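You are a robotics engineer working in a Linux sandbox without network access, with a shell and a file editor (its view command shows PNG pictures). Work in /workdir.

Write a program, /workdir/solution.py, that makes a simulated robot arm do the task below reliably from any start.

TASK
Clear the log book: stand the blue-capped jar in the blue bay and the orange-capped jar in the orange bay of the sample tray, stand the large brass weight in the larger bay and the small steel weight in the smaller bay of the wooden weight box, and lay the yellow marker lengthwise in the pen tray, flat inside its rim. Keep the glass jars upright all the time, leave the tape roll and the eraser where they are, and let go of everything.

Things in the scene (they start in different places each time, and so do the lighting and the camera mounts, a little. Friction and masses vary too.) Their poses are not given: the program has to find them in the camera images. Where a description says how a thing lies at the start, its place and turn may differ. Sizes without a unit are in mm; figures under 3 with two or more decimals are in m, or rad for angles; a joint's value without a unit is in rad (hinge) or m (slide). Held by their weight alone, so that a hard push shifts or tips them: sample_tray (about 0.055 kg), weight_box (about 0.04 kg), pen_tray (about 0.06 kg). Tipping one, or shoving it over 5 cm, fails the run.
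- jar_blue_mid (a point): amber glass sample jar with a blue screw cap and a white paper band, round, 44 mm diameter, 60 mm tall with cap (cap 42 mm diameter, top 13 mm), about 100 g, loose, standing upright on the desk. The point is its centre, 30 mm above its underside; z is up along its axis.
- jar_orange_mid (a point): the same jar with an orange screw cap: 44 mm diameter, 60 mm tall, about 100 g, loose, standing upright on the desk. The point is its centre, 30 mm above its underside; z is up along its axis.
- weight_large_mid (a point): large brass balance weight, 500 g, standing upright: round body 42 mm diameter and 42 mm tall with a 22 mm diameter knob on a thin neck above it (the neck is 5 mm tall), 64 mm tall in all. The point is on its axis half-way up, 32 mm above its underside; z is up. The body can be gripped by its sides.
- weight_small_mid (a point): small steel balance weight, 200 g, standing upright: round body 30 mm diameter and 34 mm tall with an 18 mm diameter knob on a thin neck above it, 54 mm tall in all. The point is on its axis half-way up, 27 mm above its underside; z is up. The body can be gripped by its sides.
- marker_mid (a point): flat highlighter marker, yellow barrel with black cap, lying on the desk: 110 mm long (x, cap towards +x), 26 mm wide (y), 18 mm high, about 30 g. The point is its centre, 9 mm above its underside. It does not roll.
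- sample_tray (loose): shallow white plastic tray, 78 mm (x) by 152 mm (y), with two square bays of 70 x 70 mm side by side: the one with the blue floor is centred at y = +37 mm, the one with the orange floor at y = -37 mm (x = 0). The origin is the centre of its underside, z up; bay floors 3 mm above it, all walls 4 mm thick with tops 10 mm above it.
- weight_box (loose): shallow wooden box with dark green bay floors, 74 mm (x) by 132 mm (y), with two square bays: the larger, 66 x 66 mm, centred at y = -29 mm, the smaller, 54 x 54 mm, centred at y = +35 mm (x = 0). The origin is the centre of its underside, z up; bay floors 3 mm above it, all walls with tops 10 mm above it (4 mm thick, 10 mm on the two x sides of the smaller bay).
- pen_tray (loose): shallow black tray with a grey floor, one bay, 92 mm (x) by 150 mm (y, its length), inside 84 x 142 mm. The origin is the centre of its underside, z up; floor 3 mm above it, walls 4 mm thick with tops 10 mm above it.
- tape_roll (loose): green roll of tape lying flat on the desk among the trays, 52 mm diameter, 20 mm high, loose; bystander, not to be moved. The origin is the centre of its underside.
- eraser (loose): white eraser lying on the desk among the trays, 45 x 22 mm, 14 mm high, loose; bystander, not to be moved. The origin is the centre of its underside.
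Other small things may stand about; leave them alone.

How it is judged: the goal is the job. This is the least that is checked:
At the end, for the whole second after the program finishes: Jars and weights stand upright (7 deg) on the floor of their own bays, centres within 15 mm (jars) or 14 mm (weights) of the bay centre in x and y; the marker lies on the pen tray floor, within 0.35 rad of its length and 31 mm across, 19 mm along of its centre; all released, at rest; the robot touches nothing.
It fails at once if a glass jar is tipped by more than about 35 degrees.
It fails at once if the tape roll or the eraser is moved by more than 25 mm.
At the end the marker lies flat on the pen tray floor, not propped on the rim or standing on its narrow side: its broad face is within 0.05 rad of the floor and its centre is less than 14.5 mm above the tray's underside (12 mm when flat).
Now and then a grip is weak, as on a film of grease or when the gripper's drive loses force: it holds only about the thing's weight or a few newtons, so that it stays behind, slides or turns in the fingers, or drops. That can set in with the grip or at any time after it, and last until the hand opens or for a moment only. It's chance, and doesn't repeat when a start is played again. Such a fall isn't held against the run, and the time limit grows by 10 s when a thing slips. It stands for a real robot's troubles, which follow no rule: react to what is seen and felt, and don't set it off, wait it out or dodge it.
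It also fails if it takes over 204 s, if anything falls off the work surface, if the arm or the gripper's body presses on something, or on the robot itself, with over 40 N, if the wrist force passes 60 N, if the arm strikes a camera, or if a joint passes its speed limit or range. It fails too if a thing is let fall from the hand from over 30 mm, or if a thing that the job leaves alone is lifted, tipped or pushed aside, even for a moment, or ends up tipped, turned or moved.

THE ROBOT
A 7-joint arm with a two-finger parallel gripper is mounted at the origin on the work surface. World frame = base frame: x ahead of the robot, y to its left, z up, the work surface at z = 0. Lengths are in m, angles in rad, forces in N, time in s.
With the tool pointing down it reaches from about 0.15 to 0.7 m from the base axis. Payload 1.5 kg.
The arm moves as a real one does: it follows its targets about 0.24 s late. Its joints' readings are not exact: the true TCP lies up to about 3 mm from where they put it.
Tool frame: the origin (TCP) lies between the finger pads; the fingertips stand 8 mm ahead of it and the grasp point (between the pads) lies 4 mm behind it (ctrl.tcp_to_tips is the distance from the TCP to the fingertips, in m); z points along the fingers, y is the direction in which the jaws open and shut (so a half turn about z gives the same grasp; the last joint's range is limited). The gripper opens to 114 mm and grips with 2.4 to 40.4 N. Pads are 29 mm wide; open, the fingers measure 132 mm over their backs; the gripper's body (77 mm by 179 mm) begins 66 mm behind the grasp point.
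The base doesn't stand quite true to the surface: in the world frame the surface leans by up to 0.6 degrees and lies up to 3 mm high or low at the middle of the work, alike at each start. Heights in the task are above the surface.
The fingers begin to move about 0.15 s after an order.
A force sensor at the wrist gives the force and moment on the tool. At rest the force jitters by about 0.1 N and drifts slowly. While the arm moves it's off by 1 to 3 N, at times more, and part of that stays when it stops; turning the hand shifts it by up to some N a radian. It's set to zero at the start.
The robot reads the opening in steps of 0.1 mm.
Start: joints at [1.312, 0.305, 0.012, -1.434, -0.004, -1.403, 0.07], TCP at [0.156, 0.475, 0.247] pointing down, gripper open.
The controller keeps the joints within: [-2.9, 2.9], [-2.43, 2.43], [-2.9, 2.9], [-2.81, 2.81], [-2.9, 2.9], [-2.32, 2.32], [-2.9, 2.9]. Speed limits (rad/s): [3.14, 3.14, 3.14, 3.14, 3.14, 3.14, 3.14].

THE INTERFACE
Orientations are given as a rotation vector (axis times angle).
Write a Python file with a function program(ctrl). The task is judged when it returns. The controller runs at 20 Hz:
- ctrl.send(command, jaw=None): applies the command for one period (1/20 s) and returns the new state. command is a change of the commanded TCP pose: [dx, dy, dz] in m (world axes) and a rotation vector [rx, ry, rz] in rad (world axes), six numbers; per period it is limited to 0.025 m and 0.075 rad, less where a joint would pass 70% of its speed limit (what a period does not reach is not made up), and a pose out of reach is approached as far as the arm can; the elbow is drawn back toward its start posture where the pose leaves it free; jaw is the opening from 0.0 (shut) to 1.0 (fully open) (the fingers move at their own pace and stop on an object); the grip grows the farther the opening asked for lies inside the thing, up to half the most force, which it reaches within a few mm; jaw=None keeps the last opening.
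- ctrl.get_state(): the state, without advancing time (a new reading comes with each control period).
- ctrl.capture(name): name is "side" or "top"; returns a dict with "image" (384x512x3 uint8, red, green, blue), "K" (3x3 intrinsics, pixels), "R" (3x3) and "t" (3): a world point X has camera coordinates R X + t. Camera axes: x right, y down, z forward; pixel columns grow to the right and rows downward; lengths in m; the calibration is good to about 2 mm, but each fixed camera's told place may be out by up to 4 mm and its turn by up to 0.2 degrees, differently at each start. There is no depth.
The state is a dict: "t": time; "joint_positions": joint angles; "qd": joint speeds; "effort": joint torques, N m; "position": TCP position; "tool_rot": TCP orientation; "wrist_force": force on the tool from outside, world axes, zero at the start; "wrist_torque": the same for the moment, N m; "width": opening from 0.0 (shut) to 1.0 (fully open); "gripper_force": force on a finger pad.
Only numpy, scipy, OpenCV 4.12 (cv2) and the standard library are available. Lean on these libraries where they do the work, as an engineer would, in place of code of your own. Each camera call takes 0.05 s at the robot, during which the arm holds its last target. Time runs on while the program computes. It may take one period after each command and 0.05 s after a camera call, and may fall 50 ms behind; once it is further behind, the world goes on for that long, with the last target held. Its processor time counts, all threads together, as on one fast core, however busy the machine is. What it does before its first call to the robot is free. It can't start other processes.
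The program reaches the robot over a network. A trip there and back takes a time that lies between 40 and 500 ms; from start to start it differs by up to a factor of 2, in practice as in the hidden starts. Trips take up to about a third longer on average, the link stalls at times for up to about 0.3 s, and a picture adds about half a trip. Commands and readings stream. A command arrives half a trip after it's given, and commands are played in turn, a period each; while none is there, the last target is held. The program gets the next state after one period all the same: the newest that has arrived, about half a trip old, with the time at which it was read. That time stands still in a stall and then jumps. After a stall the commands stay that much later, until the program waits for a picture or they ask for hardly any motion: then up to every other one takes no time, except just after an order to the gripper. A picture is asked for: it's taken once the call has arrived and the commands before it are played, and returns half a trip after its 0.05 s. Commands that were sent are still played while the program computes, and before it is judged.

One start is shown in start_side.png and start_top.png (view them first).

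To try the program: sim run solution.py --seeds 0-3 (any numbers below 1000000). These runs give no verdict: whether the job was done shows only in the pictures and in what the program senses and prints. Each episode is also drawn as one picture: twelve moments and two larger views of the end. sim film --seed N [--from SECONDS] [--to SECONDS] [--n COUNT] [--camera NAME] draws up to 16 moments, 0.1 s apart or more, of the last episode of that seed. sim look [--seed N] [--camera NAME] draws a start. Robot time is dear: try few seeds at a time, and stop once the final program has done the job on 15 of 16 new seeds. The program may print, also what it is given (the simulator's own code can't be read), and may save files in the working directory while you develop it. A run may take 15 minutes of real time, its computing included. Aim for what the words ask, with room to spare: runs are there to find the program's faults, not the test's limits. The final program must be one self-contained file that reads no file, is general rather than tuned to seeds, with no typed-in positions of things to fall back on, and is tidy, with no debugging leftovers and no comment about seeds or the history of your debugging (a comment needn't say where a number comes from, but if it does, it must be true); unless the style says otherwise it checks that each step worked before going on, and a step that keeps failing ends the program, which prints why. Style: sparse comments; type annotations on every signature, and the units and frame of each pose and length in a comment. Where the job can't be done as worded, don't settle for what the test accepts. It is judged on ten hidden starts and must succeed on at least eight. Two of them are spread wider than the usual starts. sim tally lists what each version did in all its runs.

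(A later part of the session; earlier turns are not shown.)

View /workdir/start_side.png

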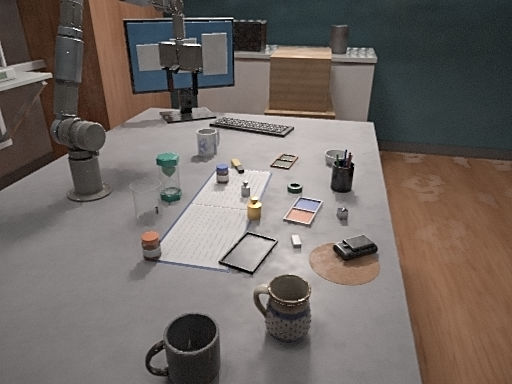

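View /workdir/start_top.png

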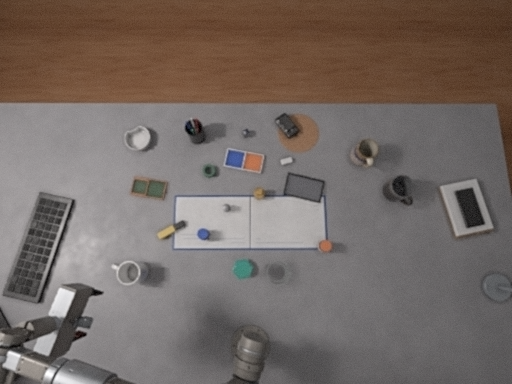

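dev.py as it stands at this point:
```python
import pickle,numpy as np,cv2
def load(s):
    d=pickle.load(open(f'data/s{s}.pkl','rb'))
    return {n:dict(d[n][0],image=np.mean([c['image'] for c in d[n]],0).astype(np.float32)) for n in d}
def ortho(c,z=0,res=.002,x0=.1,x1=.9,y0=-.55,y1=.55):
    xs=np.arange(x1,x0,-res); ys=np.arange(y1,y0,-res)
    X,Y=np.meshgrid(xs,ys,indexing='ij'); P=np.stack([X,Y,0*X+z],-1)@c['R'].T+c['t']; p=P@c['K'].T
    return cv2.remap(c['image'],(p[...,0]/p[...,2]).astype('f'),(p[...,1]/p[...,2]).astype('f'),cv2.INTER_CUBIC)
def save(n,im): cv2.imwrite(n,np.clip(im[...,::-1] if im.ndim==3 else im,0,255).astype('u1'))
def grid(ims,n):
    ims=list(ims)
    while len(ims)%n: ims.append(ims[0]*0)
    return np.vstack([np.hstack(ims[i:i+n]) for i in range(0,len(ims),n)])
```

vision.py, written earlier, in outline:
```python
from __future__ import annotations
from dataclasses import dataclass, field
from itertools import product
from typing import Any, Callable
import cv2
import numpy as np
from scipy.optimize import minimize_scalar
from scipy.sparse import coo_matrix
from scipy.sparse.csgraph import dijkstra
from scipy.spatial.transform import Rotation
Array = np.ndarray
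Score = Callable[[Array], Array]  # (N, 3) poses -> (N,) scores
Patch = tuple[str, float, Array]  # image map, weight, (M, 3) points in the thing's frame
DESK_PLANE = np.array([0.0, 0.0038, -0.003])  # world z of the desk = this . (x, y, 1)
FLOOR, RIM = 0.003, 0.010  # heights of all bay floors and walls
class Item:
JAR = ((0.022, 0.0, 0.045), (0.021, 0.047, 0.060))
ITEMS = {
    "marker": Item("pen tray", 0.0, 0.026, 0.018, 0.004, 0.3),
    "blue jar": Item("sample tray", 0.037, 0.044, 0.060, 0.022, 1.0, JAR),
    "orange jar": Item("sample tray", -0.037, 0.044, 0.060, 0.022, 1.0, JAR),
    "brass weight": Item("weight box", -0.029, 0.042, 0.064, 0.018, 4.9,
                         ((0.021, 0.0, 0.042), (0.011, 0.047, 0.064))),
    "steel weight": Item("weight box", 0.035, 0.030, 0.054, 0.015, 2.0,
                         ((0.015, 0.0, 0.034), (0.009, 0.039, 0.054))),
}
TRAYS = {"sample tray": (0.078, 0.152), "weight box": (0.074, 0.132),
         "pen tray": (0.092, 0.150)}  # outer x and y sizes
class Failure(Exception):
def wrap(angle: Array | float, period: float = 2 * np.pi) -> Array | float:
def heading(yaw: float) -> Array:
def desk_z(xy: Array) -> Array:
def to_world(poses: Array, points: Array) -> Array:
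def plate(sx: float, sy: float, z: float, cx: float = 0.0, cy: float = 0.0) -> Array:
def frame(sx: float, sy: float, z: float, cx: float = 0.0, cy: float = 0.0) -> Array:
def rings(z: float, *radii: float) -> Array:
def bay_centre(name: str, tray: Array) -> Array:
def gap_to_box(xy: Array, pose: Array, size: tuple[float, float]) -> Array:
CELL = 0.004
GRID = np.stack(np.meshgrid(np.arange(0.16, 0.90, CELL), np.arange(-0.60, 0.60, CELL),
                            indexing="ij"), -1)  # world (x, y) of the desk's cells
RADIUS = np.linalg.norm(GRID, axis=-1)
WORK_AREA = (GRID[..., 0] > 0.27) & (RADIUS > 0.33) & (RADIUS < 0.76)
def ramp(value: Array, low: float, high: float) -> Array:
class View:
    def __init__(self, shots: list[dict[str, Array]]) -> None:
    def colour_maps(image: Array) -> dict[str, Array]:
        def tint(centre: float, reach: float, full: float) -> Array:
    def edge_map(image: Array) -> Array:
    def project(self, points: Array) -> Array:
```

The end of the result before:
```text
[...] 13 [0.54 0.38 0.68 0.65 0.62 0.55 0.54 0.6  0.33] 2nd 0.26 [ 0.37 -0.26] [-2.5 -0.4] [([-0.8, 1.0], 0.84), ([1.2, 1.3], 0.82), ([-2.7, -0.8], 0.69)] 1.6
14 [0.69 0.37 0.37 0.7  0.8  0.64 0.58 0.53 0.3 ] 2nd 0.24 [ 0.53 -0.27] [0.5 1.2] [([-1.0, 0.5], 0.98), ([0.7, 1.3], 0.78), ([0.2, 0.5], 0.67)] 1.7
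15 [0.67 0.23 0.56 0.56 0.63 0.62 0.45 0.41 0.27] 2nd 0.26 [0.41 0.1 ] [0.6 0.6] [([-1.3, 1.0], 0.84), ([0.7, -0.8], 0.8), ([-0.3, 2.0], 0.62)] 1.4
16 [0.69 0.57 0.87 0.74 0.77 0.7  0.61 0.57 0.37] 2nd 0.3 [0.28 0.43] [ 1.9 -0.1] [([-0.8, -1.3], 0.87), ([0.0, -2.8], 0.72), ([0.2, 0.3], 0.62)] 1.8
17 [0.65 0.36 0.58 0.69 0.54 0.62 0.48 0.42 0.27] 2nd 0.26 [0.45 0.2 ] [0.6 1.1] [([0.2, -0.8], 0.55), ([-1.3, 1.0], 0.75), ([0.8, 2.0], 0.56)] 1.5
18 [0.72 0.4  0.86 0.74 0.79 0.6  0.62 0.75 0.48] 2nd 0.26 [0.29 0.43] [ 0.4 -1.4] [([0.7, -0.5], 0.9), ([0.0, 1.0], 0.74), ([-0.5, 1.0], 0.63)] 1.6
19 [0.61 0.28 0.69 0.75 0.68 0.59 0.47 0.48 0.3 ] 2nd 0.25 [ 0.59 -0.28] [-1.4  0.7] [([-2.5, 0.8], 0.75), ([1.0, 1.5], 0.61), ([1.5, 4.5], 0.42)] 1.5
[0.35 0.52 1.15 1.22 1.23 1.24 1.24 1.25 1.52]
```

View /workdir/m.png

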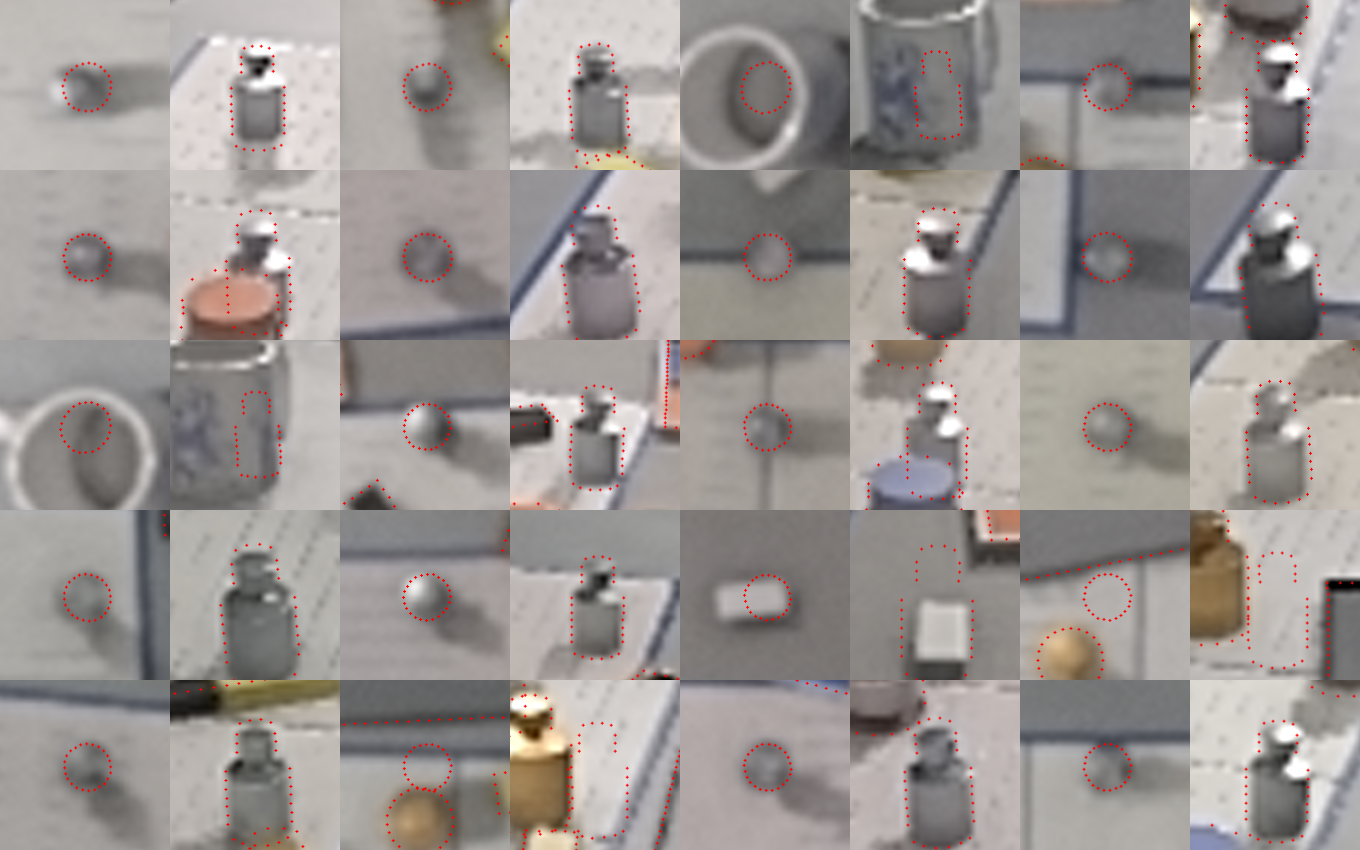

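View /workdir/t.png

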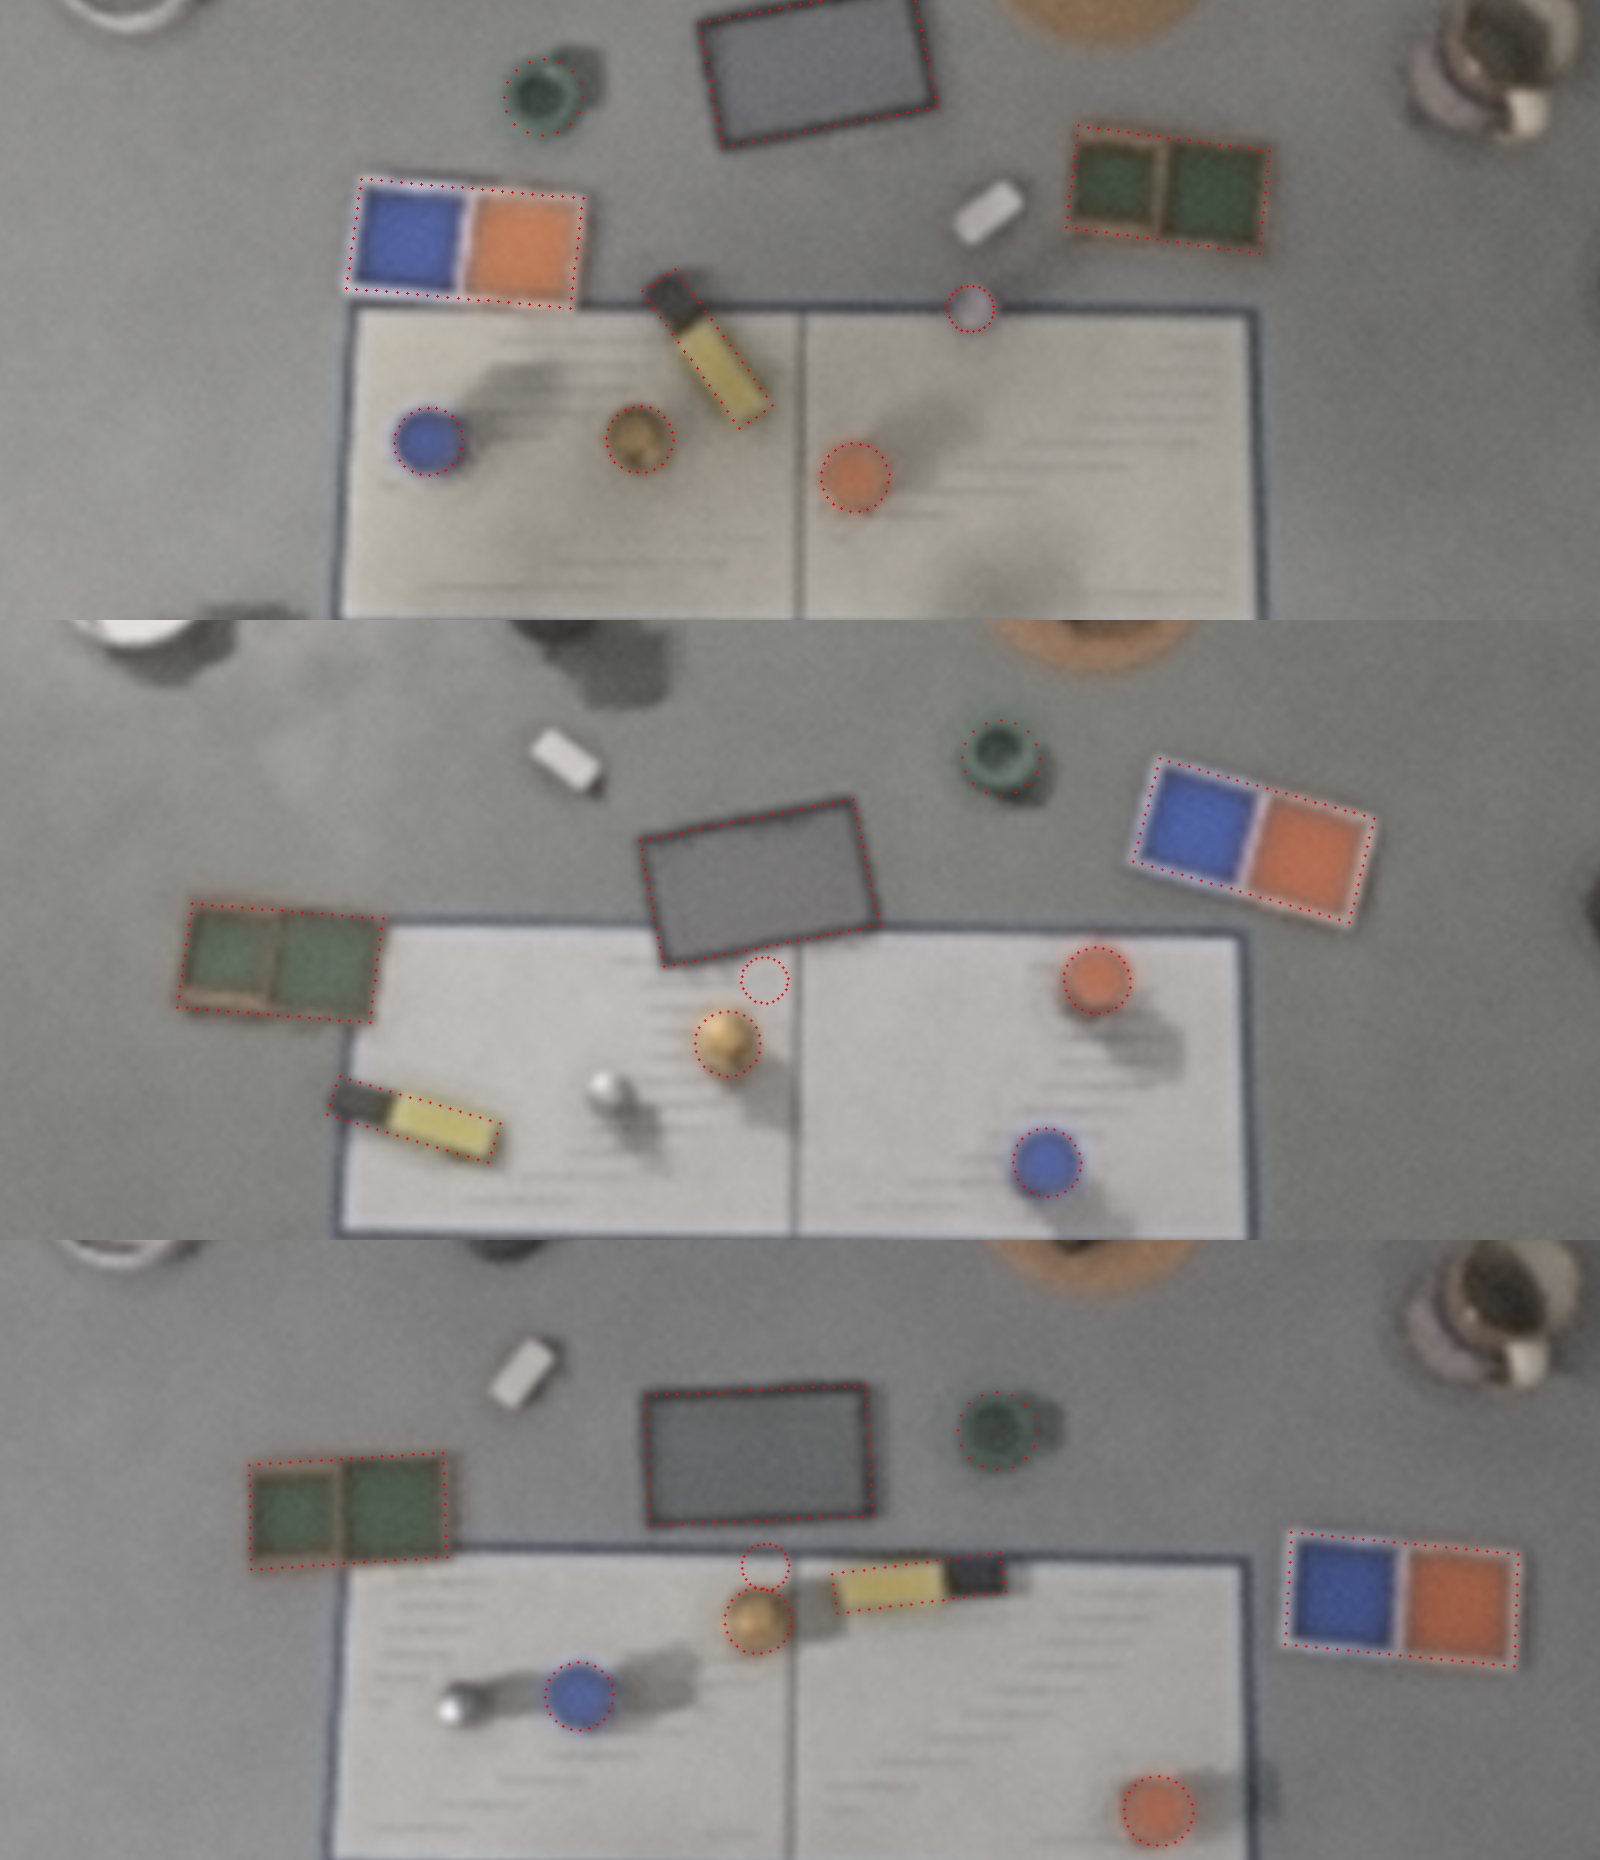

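```bash
cd /workdir; cat > t2.py <<'E'
from dev import *
from vision import *
import vision
from scipy.ndimage import maximum_filter
hint={2:(.52,-.32),8:(.49,.11),14:(.54,-.03),15:(.43,.12),17:(.44,.21)}
out=[]
for s in range(20):
    d=pickle.load(open(f'data/s{s}.pkl','rb'))
    S=Sight(View(d['top']),View(d['side'])); P={}
    area=WORK_AREA.copy()
    for n in LOOKS:
        if n=='steel weight': continue
        P[n],_=S.by_colour(n,area)
        if n in TRAYS: area&=gap_to_box(GRID,P[n],TRAYS[n])>0
        elif n=='marker': area&=gap_to_box(GRID,P[n],(.11,.026))>0.012
        else: area&=np.linalg.norm(GRID-P[n][:2],axis=-1)>.034
    S.align({n:P[n] for n in ['blue jar','orange jar','brass weight']})
    n='steel weight'
    P[n],_=S.by_outline(n,area&(np.linalg.norm(GRID-hint[s],axis=-1)<.025) if s in hint else area)
    out.append((P,area,S.side.shift)); print(s,{k:np.round(v,2).tolist() for k,v in P.items() if k in('orange jar','pen tray',n)})
pickle.dump(out,open('data/gt.pkl','wb'))
crops=[]
for s,(P,a,sh) in enumerate(out):
    L=load(s); row=[]
    for k in L:
        c=L[k]; q=c['K']@(c['R']@np.r_[P[n][:2],.027]+c['t']); q=q[:2]/q[2]+(sh if k=='side' else 0)
        row.append(cv2.resize(cv2.getRectSubPix(c['image'],(29,29),tuple(q)),None,fx=6,fy=6,interpolation=cv2.INTER_CUBIC))
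    crops.append(np.hstack(row))
save('m.png',grid(crops,4)*1.2)
save('t.png',cv2.resize(ortho(load(1)['top']),None,fx=2,fy=2))
E
OMP_NUM_THREADS=1 python3 t2.py
```

View /workdir/m.png

View /workdir/t.png

```text
0 {'pen tray': [0.62, -0.22, 2.84], 'orange jar': [0.42, -0.12, 0.0], 'steel weight': [0.42, 0.15, 0.0]}
1 {'pen tray': [0.38, -0.22, 0.01], 'orange jar': [0.63, -0.09, 0.0], 'steel weight': [0.44, 0.06, 0.0]}
2 {'pen tray': [0.59, 0.34, 2.93], 'orange jar': [0.57, 0.17, 0.0], 'steel weight': [0.5, -0.31, 0.0]}
3 {'pen tray': [0.53, -0.42, -0.0], 'orange jar': [0.51, 0.11, 0.0], 'steel weight': [0.55, -0.02, 0.0]}
4 {'pen tray': [0.62, 0.31, -0.02], 'orange jar': [0.47, -0.19, 0.0], 'steel weight': [0.45, -0.11, 0.0]}
5 {'pen tray': [0.61, -0.11, 2.98], 'orange jar': [0.45, -0.06, 0.0], 'steel weight': [0.39, -0.21, 0.0]}
6 {'pen tray': [0.72, -0.01, 3.35], 'orange jar': [0.44, -0.03, 0.0], 'steel weight': [0.55, -0.11, 0.0]}
7 {'pen tray': [0.61, -0.25, 6.15], 'orange jar': [0.52, -0.15, 0.0], 'steel weight': [0.39, -0.31, 0.0]}
8 {'pen tray': [0.69, -0.07, 2.99], 'orange jar': [0.35, -0.28, 0.0], 'steel weight': [0.49, 0.11, 0.0]}
9 {'pen tray': [0.58, -0.28, 2.86], 'orange jar': [0.54, 0.0, 0.0], 'steel weight': [0.54, 0.19, 0.0]}
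10 {'pen tray': [0.55, -0.28, 6.18], 'orange jar': [0.55, 0.06, 0.0], 'steel weight': [0.49, 0.0, 0.0]}
11 {'pen tray': [0.56, -0.09, -0.0], 'orange jar': [0.5, 0.08, 0.0], 'steel weight': [0.42, -0.1, 0.0]}
12 {'pen tray': [0.57, -0.38, 3.15], 'orange jar': [0.46, 0.3, 0.0], 'steel weight': [0.48, -0.25, 0.0]}
13 {'pen tray': [0.67, -0.18, 0.2], 'orange jar': [0.43, 0.06, 0.0], 'steel weight': [0.53, 0.19, 0.0]}
14 {'pen tray': [0.42, -0.25, 1.59], 'orange jar': [0.43, 0.18, 0.0], 'steel weight': [0.53, -0.03, 0.0]}
15 {'pen tray': [0.58, 0.03, 0.21], 'orange jar': [0.51, -0.19, 0.0], 'steel weight': [0.41, 0.1, 0.0]}
16 {'pen tray': [0.56, -0.36, 0.12], 'orange jar': [0.39, 0.22, 0.0], 'steel weight': [0.5, -0.11, 0.0]}
17 {'pen tray': [0.61, 0.03, 0.06], 'orange jar': [0.38, -0.22, 0.0], 'steel weight': [0.45, 0.2, 0.0]}
18 {'pen tray': [0.7, -0.03, 3.28], 'orange jar': [0.44, -0.03, 0.0], 'steel weight': [0.49, -0.14, 0.0]}
19 {'pen tray': [0.7, -0.17, 3.1], 'orange jar': [0.53, 0.12, 0.0], 'steel weight': [0.53, -0.05, 0.0]}
```

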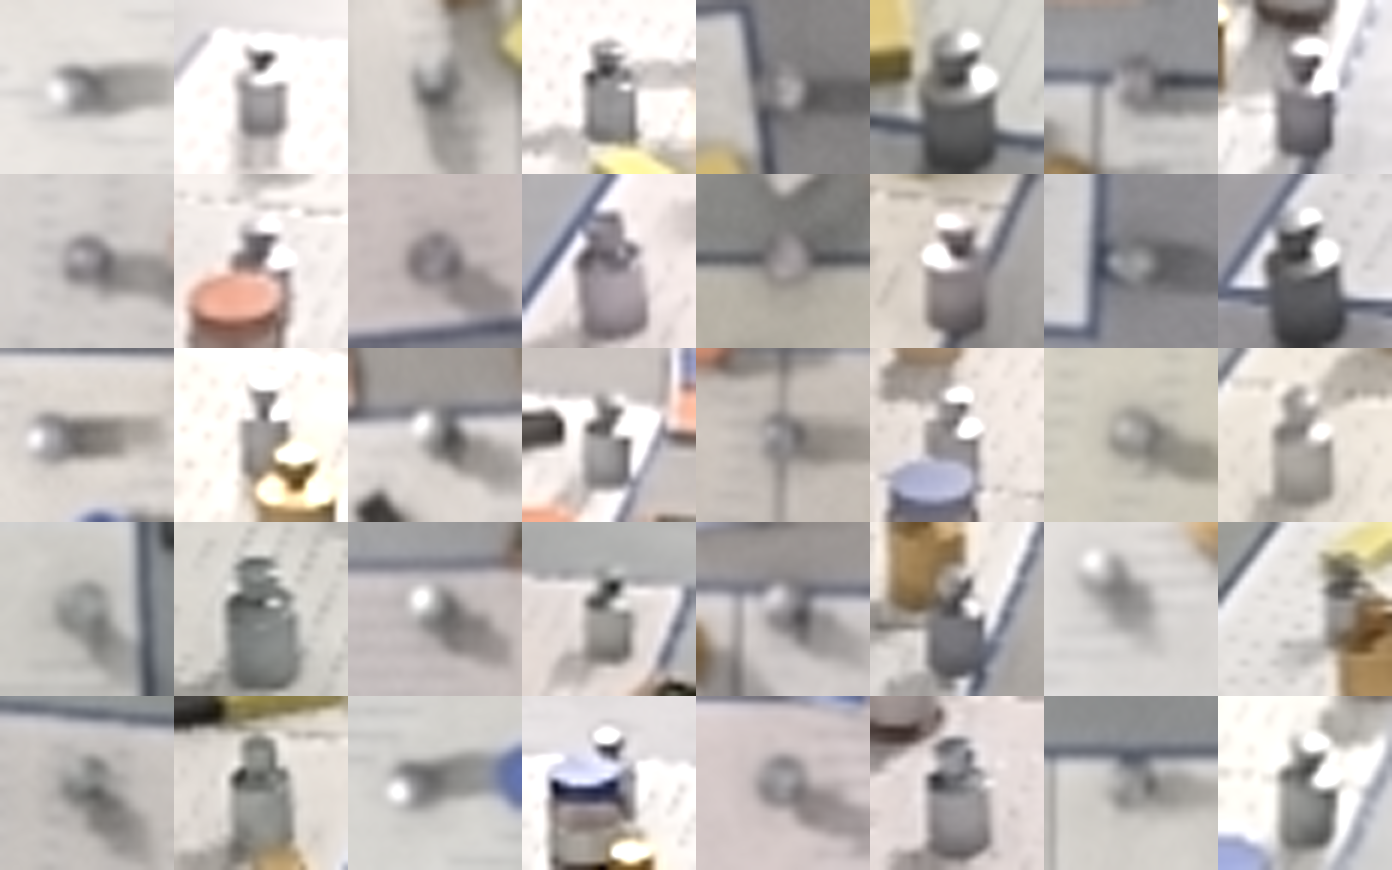

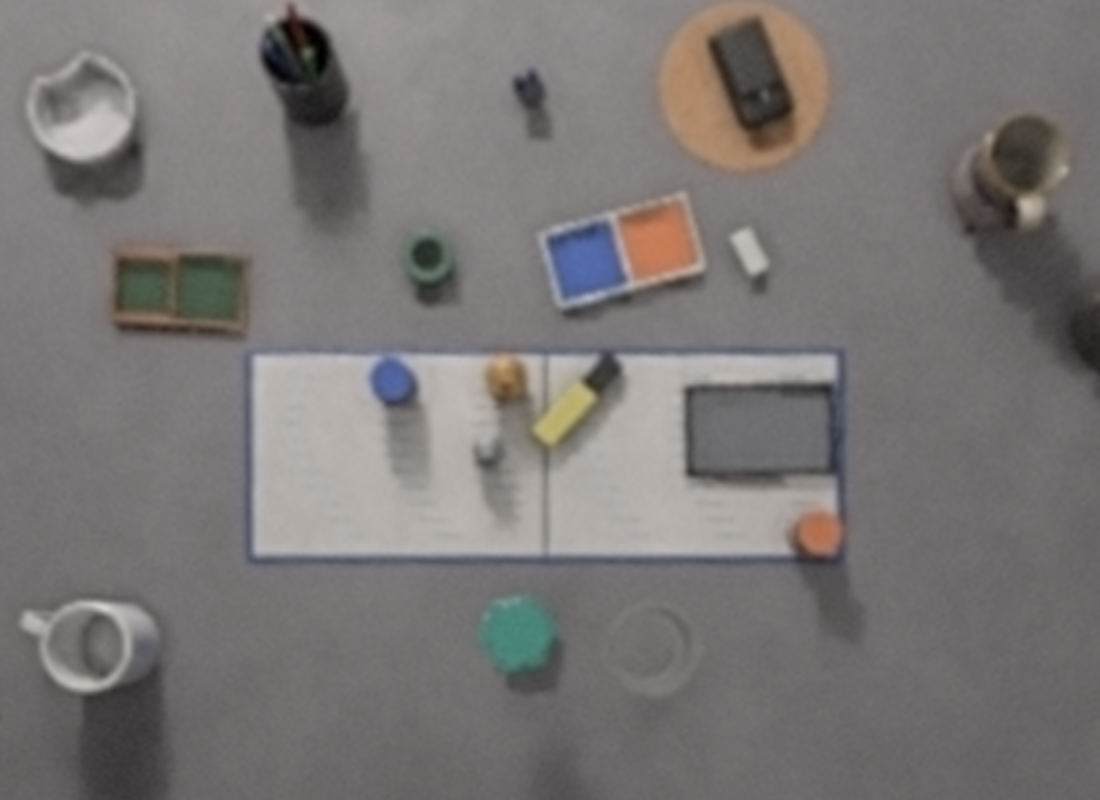

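```bash
cd /workdir; cat > t3.py <<'E'
from dev import *
from vision import *
from scipy.ndimage import maximum_filter
from scipy.optimize import minimize
gt=pickle.load(open('data/gt.pkl','rb'))
gt[1][0]['orange jar']=np.array([.375,-.26,0])
def board(w,z0,z1,n=3,m=3): return np.array([(0,y,z) for y in np.linspace(-w,w,n) for z in np.linspace(z0,z1,m)])
X=[];Y=[];C=[]
for s,(P,area,sh) in enumerate(gt):
    d=pickle.load(open(f'data/s{s}.pkl','rb')); L=load(s)
    T,S=View(d['top']),View(d['side']); S.shift=sh
    for v,k in((T,'top'),(S,'side')):
        u,w=v.project(np.c_[GRID[WORK_AREA],desk_z(GRID[WORK_AREA])]).astype(int).T
        im=L[k]['image']; im=im/np.median(im[w.clip(0,383),u.clip(0,511)],0); g=im.mean(2)
        v.maps['busy']=np.linalg.norm(v.maps['edges'],axis=2)
        cl=cv2.morphologyEx(g,cv2.MORPH_CLOSE,np.ones((5,5),'u1')); v.maps['pit']=ramp(1-g/cl,.05,.4)
        cl=cv2.morphologyEx(g,cv2.MORPH_CLOSE,np.ones((3,19),'u1')); v.maps['col']=ramp(1-g/cl,.05,.3)
        e=cv2.cornerMinEigenVal(g,3,ksize=3); e=np.sqrt(np.maximum(e,0)); v.maps['corner']=(e/(e+(.02 if k=='top' else .05))).astype('f')
    hid=np.zeros((384,512),'u1')
    for n in('blue jar','orange jar','brass weight'):
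        for r,a,b in ITEMS[n].drums:
            px=S.project(to_world(P[n][None],np.r_[rings(a,r+.003),rings(b,r+.003)]))[0]
            cv2.fillConvexPoly(hid,cv2.convexHull(np.round(px).astype('i4')),1)
    for m in('edges','busy','pit','col','corner'): S.maps[m][hid>0]=0
    S.maps['hid']=hid.astype('f')
    area=area&(np.linalg.norm(GRID-P['orange jar'][:2],axis=-1)>.034)
    if s==1: area&=gap_to_box(GRID,np.array([.47,-.215,0]),(.092,.15))>0
    if s==14: area&=gap_to_box(GRID,np.array([.485,-.215,-.25]),(.092,.15))>0
    c=np.r_[GRID[area]]; w=S.centre[:2]-c; p=np.c_[c,np.arctan2(w[:,1],w[:,0])]
    f=lambda v,m,pts: v.colour_score([(m,1,pts)],p)
    F={'ring':T.outline_score(OUTLINES['steel weight'][0],p),'flank':S.outline_score(flanks(.015,.004,.030,6),p),'foot':S.outline_score(arc(.015,0,-1,1,6),p),
     'knobout':S.outline_score(np.concatenate([flanks(.009,.043,.051,3),arc(.009,.054,np.pi-.9,np.pi+.9,4)],1),p),
     'tcorner':f(T,'corner',rings(.036,.005,.011)),'tbusy':f(T,'busy',rings(.036,.005,.011)),'tsur':f(T,'busy',rings(.03,.028)),'tcol':f(T,'coloured',rings(.036,.008)),
     'scorner':f(S,'corner',board(.008,.034,.054)),'pit':f(S,'pit',board(.004,.038,.046)),'col':f(S,'col',board(.009,.002,.02)),'bodybusy':f(S,'busy',board(.005,.004,.018)),
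     'ssur':f(S,'corner',np.r_[board(.024,.04,.06,2),board(.01,.07,.07,3,1)]),'hid':f(S,'hid',board(.012,.0,.054,3,5))}
    X.append(np.array(list(F.values())).T); Y.append(np.linalg.norm(c-P['steel weight'][:2],axis=1)); C.append(c)
pickle.dump((X,Y,C,list(F)),open('data/F.pkl','wb'))
E
cat > t4.py <<'E'
import pickle,numpy as np
from scipy.optimize import minimize
from scipy.special import logsumexp
X,Y,C,names=pickle.load(open('data/F.pkl','rb'))
def fit(use,idx):
    def loss(w):
        l=.15*w@w*.1; g=.03*w
        for i in idx:
            x=X[i][:,use]; k=(Y[i]<.005)|(Y[i]>.02); x=x[k]; pos=Y[i][k]<.005; z=x@w
            l+=logsumexp(z)-logsumexp(z[pos]); g=g+np.exp(z-logsumexp(z))@x-np.exp(z[pos]-logsumexp(z[pos]))@x[pos]
        return l,g
    return minimize(loss,np.zeros(len(use)),jac=True,method='L-BFGS-B').x
for drop in ([],['tbusy','tsur','bodybusy','hid','tcol'],['tbusy','tsur','bodybusy','hid','ssur','pit']):
  use=[i for i,n in enumerate(names) if n not in drop]; w=fit(use,range(len(X))); print(dict(zip([names[i] for i in use],np.round(w,1).tolist())))
  r=[]
  for x,y,c in zip(X,Y,C):
    z=x[:,use]@w; r.append((z[y<.008].max(),z[y>.025].max(),y[z.argmax()]*1000))
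  print(np.round(np.array(r).T,1))
E
export OMP_NUM_THREADS=1; python3 t3.py; python3 t4.py
```

```text
{'ring': 12.5, 'flank': 5.6, 'foot': 4.7, 'knobout': 4.9, 'tcorner': 5.4, 'tbusy': 1.2, 'tsur': 2.7, 'tcol': -0.1, 'scorner': 5.6, 'pit': -1.0, 'col': 2.9, 'bodybusy': -1.8, 'ssur': 0.3, 'hid': 3.4}
[[20.3 24.9 21.3 19.5 18.3 24.5 19.  19.8 18.6 20.6 18.  21.6 22.7 21.4
  17.1 14.7 20.9 17.3 25.6 20. ]
 [15.2 16.5 14.9 14.4 15.2 15.  13.2 14.5 16.1 13.5 14.6 12.6 14.8 14.
  14.2 15.9 14.9 15.  15.1 14.8]
 [ 9.7  2.9  0.9  1.1  2.   1.   0.5  1.8  3.   0.6  2.1  2.7  3.8  1.8
   2.  25.5  0.7  1.   0.8  1.6]]
{'ring': 13.6, 'flank': 6.2, 'foot': 3.7, 'knobout': 6.2, 'tcorner': 7.3, 'scorner': 4.9, 'pit': -0.3, 'col': 2.1, 'ssur': -0.8}
[[20.9 25.2 20.4 18.8 17.  24.2 19.1 18.8 17.9 20.4 17.3 21.5 22.5 20.9
  15.1 14.1 20.6 15.  25.3 19.7]
 [14.6 16.1 13.7 14.2 15.  14.6 13.5 13.8 15.7 13.2 14.4 12.6 15.  13.5
  14.2 15.4 14.9 14.  15.1 14.3]
 [ 9.7  2.9  0.9  1.1  3.1  1.   0.5  1.8  3.   0.6  2.1  2.7  3.8  1.8
   2.8 22.9  0.7 12.3  0.8  1.6]]
{'ring': 13.6, 'flank': 6.3, 'foot': 3.7, 'knobout': 6.2, 'tcorner': 7.2, 'tcol': -0.1, 'scorner': 4.5, 'col': 2.1}
[[21.1 25.5 20.4 19.1 17.3 24.2 19.4 18.9 18.1 20.7 17.4 21.7 22.6 21.1
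  15.1 14.3 20.7 15.1 25.3 20. ]
 [14.8 16.3 13.7 14.4 15.2 14.7 13.7 14.  15.9 13.5 14.6 12.8 15.2 13.8
  14.3 15.7 15.  14.  15.3 14.5]
 [ 9.7  2.9  0.9  1.1  3.1  1.   0.5  1.8  3.   0.6  2.1  2.7  3.8  1.8
   2.8 22.9  0.7 12.3  0.8  1.6]]
```

```bash
cd /workdir; cat >> t4.py <<'E'
from dev import *
gt=pickle.load(open('data/gt.pkl','rb'))
use=list(range(len(names))); w=fit(use,range(len(X)))
crops=[]
np.set_printoptions(linewidth=200,suppress=True); print(names)
for s,(x,y,c) in enumerate(zip(X,Y,C)):
    z=x@w; i=np.where(y>.025,z,-9).argmax(); j=np.where(y<.012,z,-9).argmax(); print(s,np.round(x[j],2),'|',np.round(x[i],2),c[i].round(2)); L=load(s); row=[]
    for k in L:
        cc=L[k]; q=cc['K']@(cc['R']@np.r_[c[i],.027]+cc['t']); q=q[:2]/q[2]+(gt[s][2] if k=='side' else 0)
        row.append(cv2.resize(cv2.getRectSubPix(cc['image'],(29,29),tuple(q)),None,fx=6,fy=6,interpolation=cv2.INTER_CUBIC))
    crops.append(np.hstack(row))
save('m.png',grid(crops,4))
E
python3 t4.py | tail -21
```

View /workdir/m.png

```text
['ring', 'flank', 'foot', 'knobout', 'tcorner', 'tbusy', 'tsur', 'tcol', 'scorner', 'pit', 'col', 'bodybusy', 'ssur', 'hid']
0 [0.17 0.63 0.48 0.26 0.84 0.68 0.31 0.   0.78 0.91 1.   0.41 0.35 0.  ] | [0.22 0.18 0.43 0.12 0.56 0.43 0.28 0.   0.59 0.12 0.74 0.55 0.48 0.  ] [0.43 0.11]
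1 [0.31 0.63 0.62 0.54 0.85 0.69 0.32 0.   0.75 0.9  1.   0.32 0.3  0.  ] | [0.23 0.5  0.54 0.11 0.66 0.52 0.54 0.   0.49 0.11 0.07 0.53 0.39 0.  ] [0.28 0.44]
2 [0.29 0.27 0.52 0.27 0.79 0.59 0.47 0.   0.7  0.36 1.   0.24 0.21 0.  ] | [0.25 0.19 0.5  0.09 0.56 0.37 0.37 0.   0.1  0.   0.85 0.38 0.11 0.33] [0.57 0.09]
3 [0.16 0.51 0.44 0.12 0.79 0.56 0.49 0.   0.74 0.85 1.   0.34 0.3  0.  ] | [0.23 0.06 0.45 0.02 0.65 0.46 0.5  0.   0.37 0.03 0.73 0.34 0.37 0.  ] [0.27 0.39]
4 [0.41 0.23 0.   0.12 0.82 0.62 0.35 0.   0.7  0.73 0.05 0.   0.37 0.49] | [0.36 0.29 0.1  0.11 0.69 0.53 0.47 0.   0.29 0.1  0.53 0.39 0.28 0.  ] [0.28 0.44]
5 [0.4  0.66 0.67 0.24 0.74 0.48 0.32 0.   0.69 0.16 0.99 0.32 0.16 0.  ] | [ 0.36  0.25  0.52 -0.03  0.66  0.62  0.49  0.    0.18  0.    0.42  0.61  0.11  0.  ] [0.65 0.16]
6 [0.22 0.51 0.35 0.29 0.68 0.5  0.33 0.   0.77 0.82 0.78 0.34 0.31 0.  ] | [ 0.25  0.2   0.02 -0.    0.7   0.49  0.56  0.    0.29  0.05  0.7   0.4   0.38  0.  ] [0.28 0.44]
7 [0.25 0.38 0.56 0.03 0.77 0.53 0.44 0.   0.71 0.67 1.   0.24 0.2  0.  ] | [ 0.3   0.36  0.15 -0.02  0.64  0.5   0.48  0.    0.29  0.09  0.59  0.36  0.35  0.  ] [0.28 0.44]
8 [ 0.33  0.38 -0.06  0.34  0.69  0.53  0.45  0.    0.76  0.66  0.47  0.21  0.35  0.22] | [ 0.14  0.42 -0.1   0.18  0.84  0.67  0.3   0.    0.7   0.67  0.65  0.21  0.35  0.16] [0.49 0.14]
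9 [0.1  0.55 0.44 0.37 0.87 0.76 0.45 0.   0.79 0.94 1.   0.47 0.37 0.  ] | [0.24 0.16 0.03 0.23 0.59 0.4  0.5  0.   0.65 0.46 0.11 0.44 0.54 0.15] [0.52 0.15]
10 [0.26 0.31 0.   0.37 0.78 0.54 0.39 0.   0.75 0.87 0.27 0.06 0.22 0.36] | [ 0.25  0.17  0.51 -0.33  0.83  0.67  0.33  0.    0.65  0.77  0.65  0.65  0.25  0.  ] [0.62 0.15]
11 [0.18 0.61 0.6  0.38 0.77 0.56 0.36 0.   0.71 0.84 0.97 0.3  0.27 0.  ] | [ 0.33  0.21 -0.04  0.12  0.62  0.45  0.5   0.    0.29  0.07  0.2   0.36  0.34  0.  ] [0.27 0.44]
12 [0.22 0.65 0.51 0.47 0.75 0.53 0.48 0.   0.71 0.73 1.   0.31 0.25 0.  ] | [0.22 0.43 0.34 0.15 0.72 0.53 0.4  0.   0.44 0.06 0.04 0.54 0.39 0.  ] [0.29 0.41]
13 [0.13 0.6  0.64 0.2  0.88 0.75 0.45 0.   0.76 0.87 1.   0.42 0.24 0.  ] | [0.35 0.22 0.16 0.01 0.53 0.34 0.6  0.   0.36 0.01 0.39 0.38 0.43 0.  ] [0.27 0.43]
14 [0.15 0.36 0.21 0.08 0.85 0.71 0.49 0.   0.24 0.   0.99 0.3  0.15 0.39] | [0.18 0.43 0.42 0.02 0.69 0.62 0.4  0.   0.29 0.01 0.39 0.56 0.21 0.  ] [ 0.62 -0.2 ]
15 [ 0.39 -0.09  0.29  0.12  0.68  0.46  0.42  0.    0.5   0.01  0.26  0.54  0.46  0.08] | [0.04 0.24 0.03 0.58 0.83 0.67 0.31 0.   0.68 0.88 0.37 0.14 0.4  0.31] [0.43 0.12]
16 [ 0.21  0.66 -0.01  0.47  0.81  0.58  0.37  0.    0.71  0.17  0.81  0.26  0.39  0.13] | [0.29 0.43 0.16 0.09 0.65 0.57 0.47 0.   0.5  0.07 0.09 0.5  0.31 0.  ] [0.28 0.44]
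17 [ 0.3   0.36 -0.01  0.27  0.75  0.58  0.41  0.    0.36  0.18  0.    0.    0.25  0.7 ] | [ 0.16  0.33 -0.02  0.22  0.78  0.55  0.33  0.    0.62  0.58  0.01  0.    0.13  0.42] [0.44 0.23]
18 [0.37 0.7  0.64 0.38 0.79 0.52 0.3  0.   0.71 0.16 1.   0.33 0.21 0.07] | [0.23 0.44 0.26 0.08 0.78 0.66 0.42 0.   0.47 0.02 0.06 0.51 0.33 0.  ] [0.29 0.43]
19 [-0.02  0.68  0.48  0.44  0.79  0.57  0.45  0.    0.8   0.89  1.    0.42  0.39  0.  ] | [ 0.34  0.03  0.3  -0.21  0.77  0.59  0.34  0.02  0.56  0.42  0.86  0.58  0.44  0.  ] [0.67 0.24]
```

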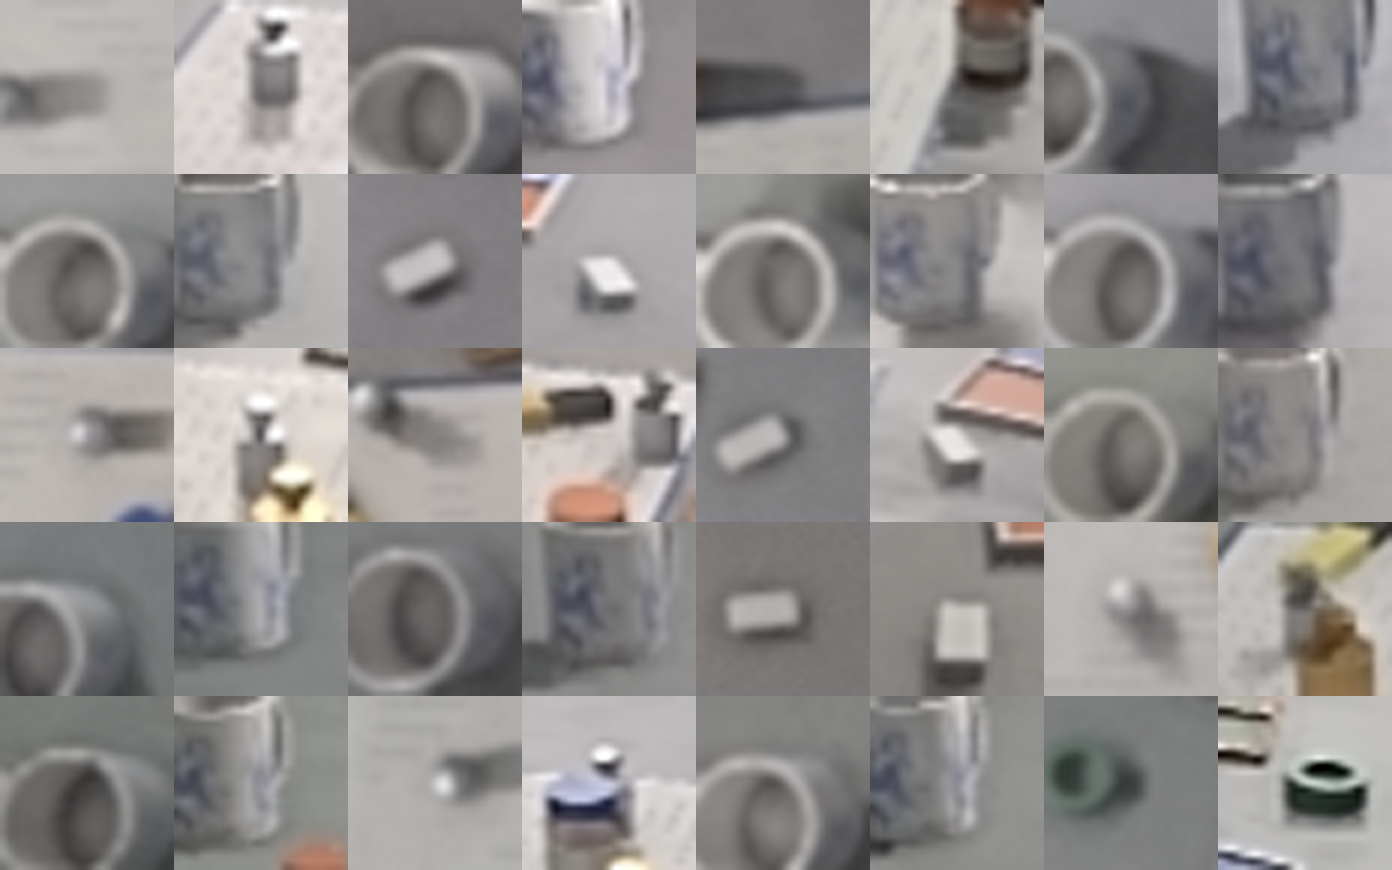

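```bash
cd /workdir; export OMP_NUM_THREADS=1; sed -i "s/(e\/(e+(.02 if k=='top' else .05)))/(e\/(e+(.07 if k=='top' else .12)))/" t3.py; python3 t3.py
cat > t4.py <<'E'
import pickle,numpy as np
from scipy.optimize import minimize
from scipy.special import logsumexp
from dev import *
np.set_printoptions(linewidth=200,suppress=True)
X,Y,C,names=pickle.load(open('data/F.pkl','rb')); gt=pickle.load(open('data/gt.pkl','rb'))
w0=np.array([dict(ring=3,flank=6,foot=3,knobout=5,tcorner=15,scorner=5,pit=2).get(n,0) for n in names])
crops=[]
for s in range(20):
    i=np.where(Y[s]<.035,X[s]@w0,-9).argmax(); c=C[s][i]; Y[s]=np.linalg.norm(C[s]-c,axis=1); L=load(s); row=[]
    for k in L:
        cc=L[k]; q=cc['K']@(cc['R']@np.r_[c,.03]+cc['t']); q=q[:2]/q[2]+(gt[s][2] if k=='side' else 0)
        im=cv2.resize(cv2.getRectSubPix(cc['image'],(29,29),tuple(q)),None,fx=6,fy=6,interpolation=cv2.INTER_CUBIC); cv2.circle(im,(87,87),24 if k=='top' else 1,(255,0,0)); row.append(im)
    crops.append(np.hstack(row))
save('m.png',grid(crops,4))
def fit(use,idx):
    def loss(w):
        l=.15*w@w*.1; g=.03*w
        for i in idx:
            x=X[i][:,use]; k=(Y[i]<.005)|(Y[i]>.012); x=x[k]; pos=Y[i][k]<.005; z=x@w
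            l+=logsumexp(z)-logsumexp(z[pos]); g=g+np.exp(z-logsumexp(z))@x-np.exp(z[pos]-logsumexp(z[pos]))@x[pos]
        return l,g
    return minimize(loss,np.zeros(len(use)),jac=True,method='L-BFGS-B').x
for drop in ([],['tbusy','tsur','bodybusy','hid','tcol','ssur','col'],['tbusy','tsur','bodybusy','ssur','col','pit']):
  use=[i for i,n in enumerate(names) if n not in drop]; w=fit(use,range(len(X))); print(dict(zip([names[i] for i in use],np.round(w,1).tolist())))
  r=[]
  for x,y,c in zip(X,Y,C):
    z=x[:,use]@w; r.append((z[y<.008].max(),z[y>.025].max(),y[z.argmax()]*1000))
  print(np.round(np.array(r).T,1))
E
python3 t4.py
```

View /workdir/m.png

```text
{'ring': 4.5, 'flank': 4.6, 'foot': 3.1, 'knobout': 6.3, 'tcorner': 5.9, 'tbusy': 3.5, 'tsur': -1.3, 'tcol': -0.0, 'scorner': 3.0, 'pit': 4.3, 'col': 4.5, 'bodybusy': -3.9, 'ssur': -0.9, 'hid': 2.3}
[[20.7 23.8 16.9 17.9 16.4 17.6 17.5 17.6 16.9 20.8 16.4 20.3 20.3 20.8 13.8 17.3 16.7 16.  19.2 20.1]
 [12.2 11.9 12.7  9.6 11.   8.6 10.  10.1 13.4 10.6 11.9  9.9 11.1 10.5  9.2  9.   8.9 10.9  9.7 11. ]
 [ 0.   0.   0.   5.7  0.   0.   0.   0.   0.   0.   0.   0.   0.   0.   0.   0.   4.   5.7  0.   0. ]]
{'ring': 4.6, 'flank': 7.3, 'foot': 3.8, 'knobout': 7.5, 'tcorner': 10.2, 'scorner': 3.8, 'pit': 4.0}
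[[21.4 24.6 16.2 18.4 17.3 18.3 18.2 16.9 16.9 21.8 17.2 20.8 21.  21.6 12.2 17.9 17.8 17.  20.1 21.4]
 [13.  14.8 11.8 11.  11.2 11.7 10.2 11.1 14.  12.1 12.9 11.4 12.6 11.8 11.4 12.7 12.3 11.3 12.6 10.8]
 [ 0.   0.   0.   0.   0.   0.   0.   0.   0.   0.   0.   0.   0.   0.   0.   0.   4.   0.   0.   0. ]]
{'ring': 4.9, 'flank': 6.5, 'foot': 5.0, 'knobout': 7.9, 'tcorner': 10.6, 'tcol': -0.2, 'scorner': 7.1, 'hid': 3.1}
[[20.2 23.6 17.3 17.2 17.2 20.  16.9 16.3 16.3 20.6 16.8 19.8 20.3 20.8 14.1 17.3 19.  17.7 22.  20.3]
 [13.2 14.7 11.1 10.4 11.2 12.7  9.8 11.  15.  12.2 11.8 10.5 13.6 12.5 12.2 13.3 13.2 13.8 13.4 11.7]
 [ 0.   0.   0.   0.   0.   0.   0.   0.   0.   0.   0.   0.   0.   0.   0.   0.   0.   0.   0.   0. ]]
```

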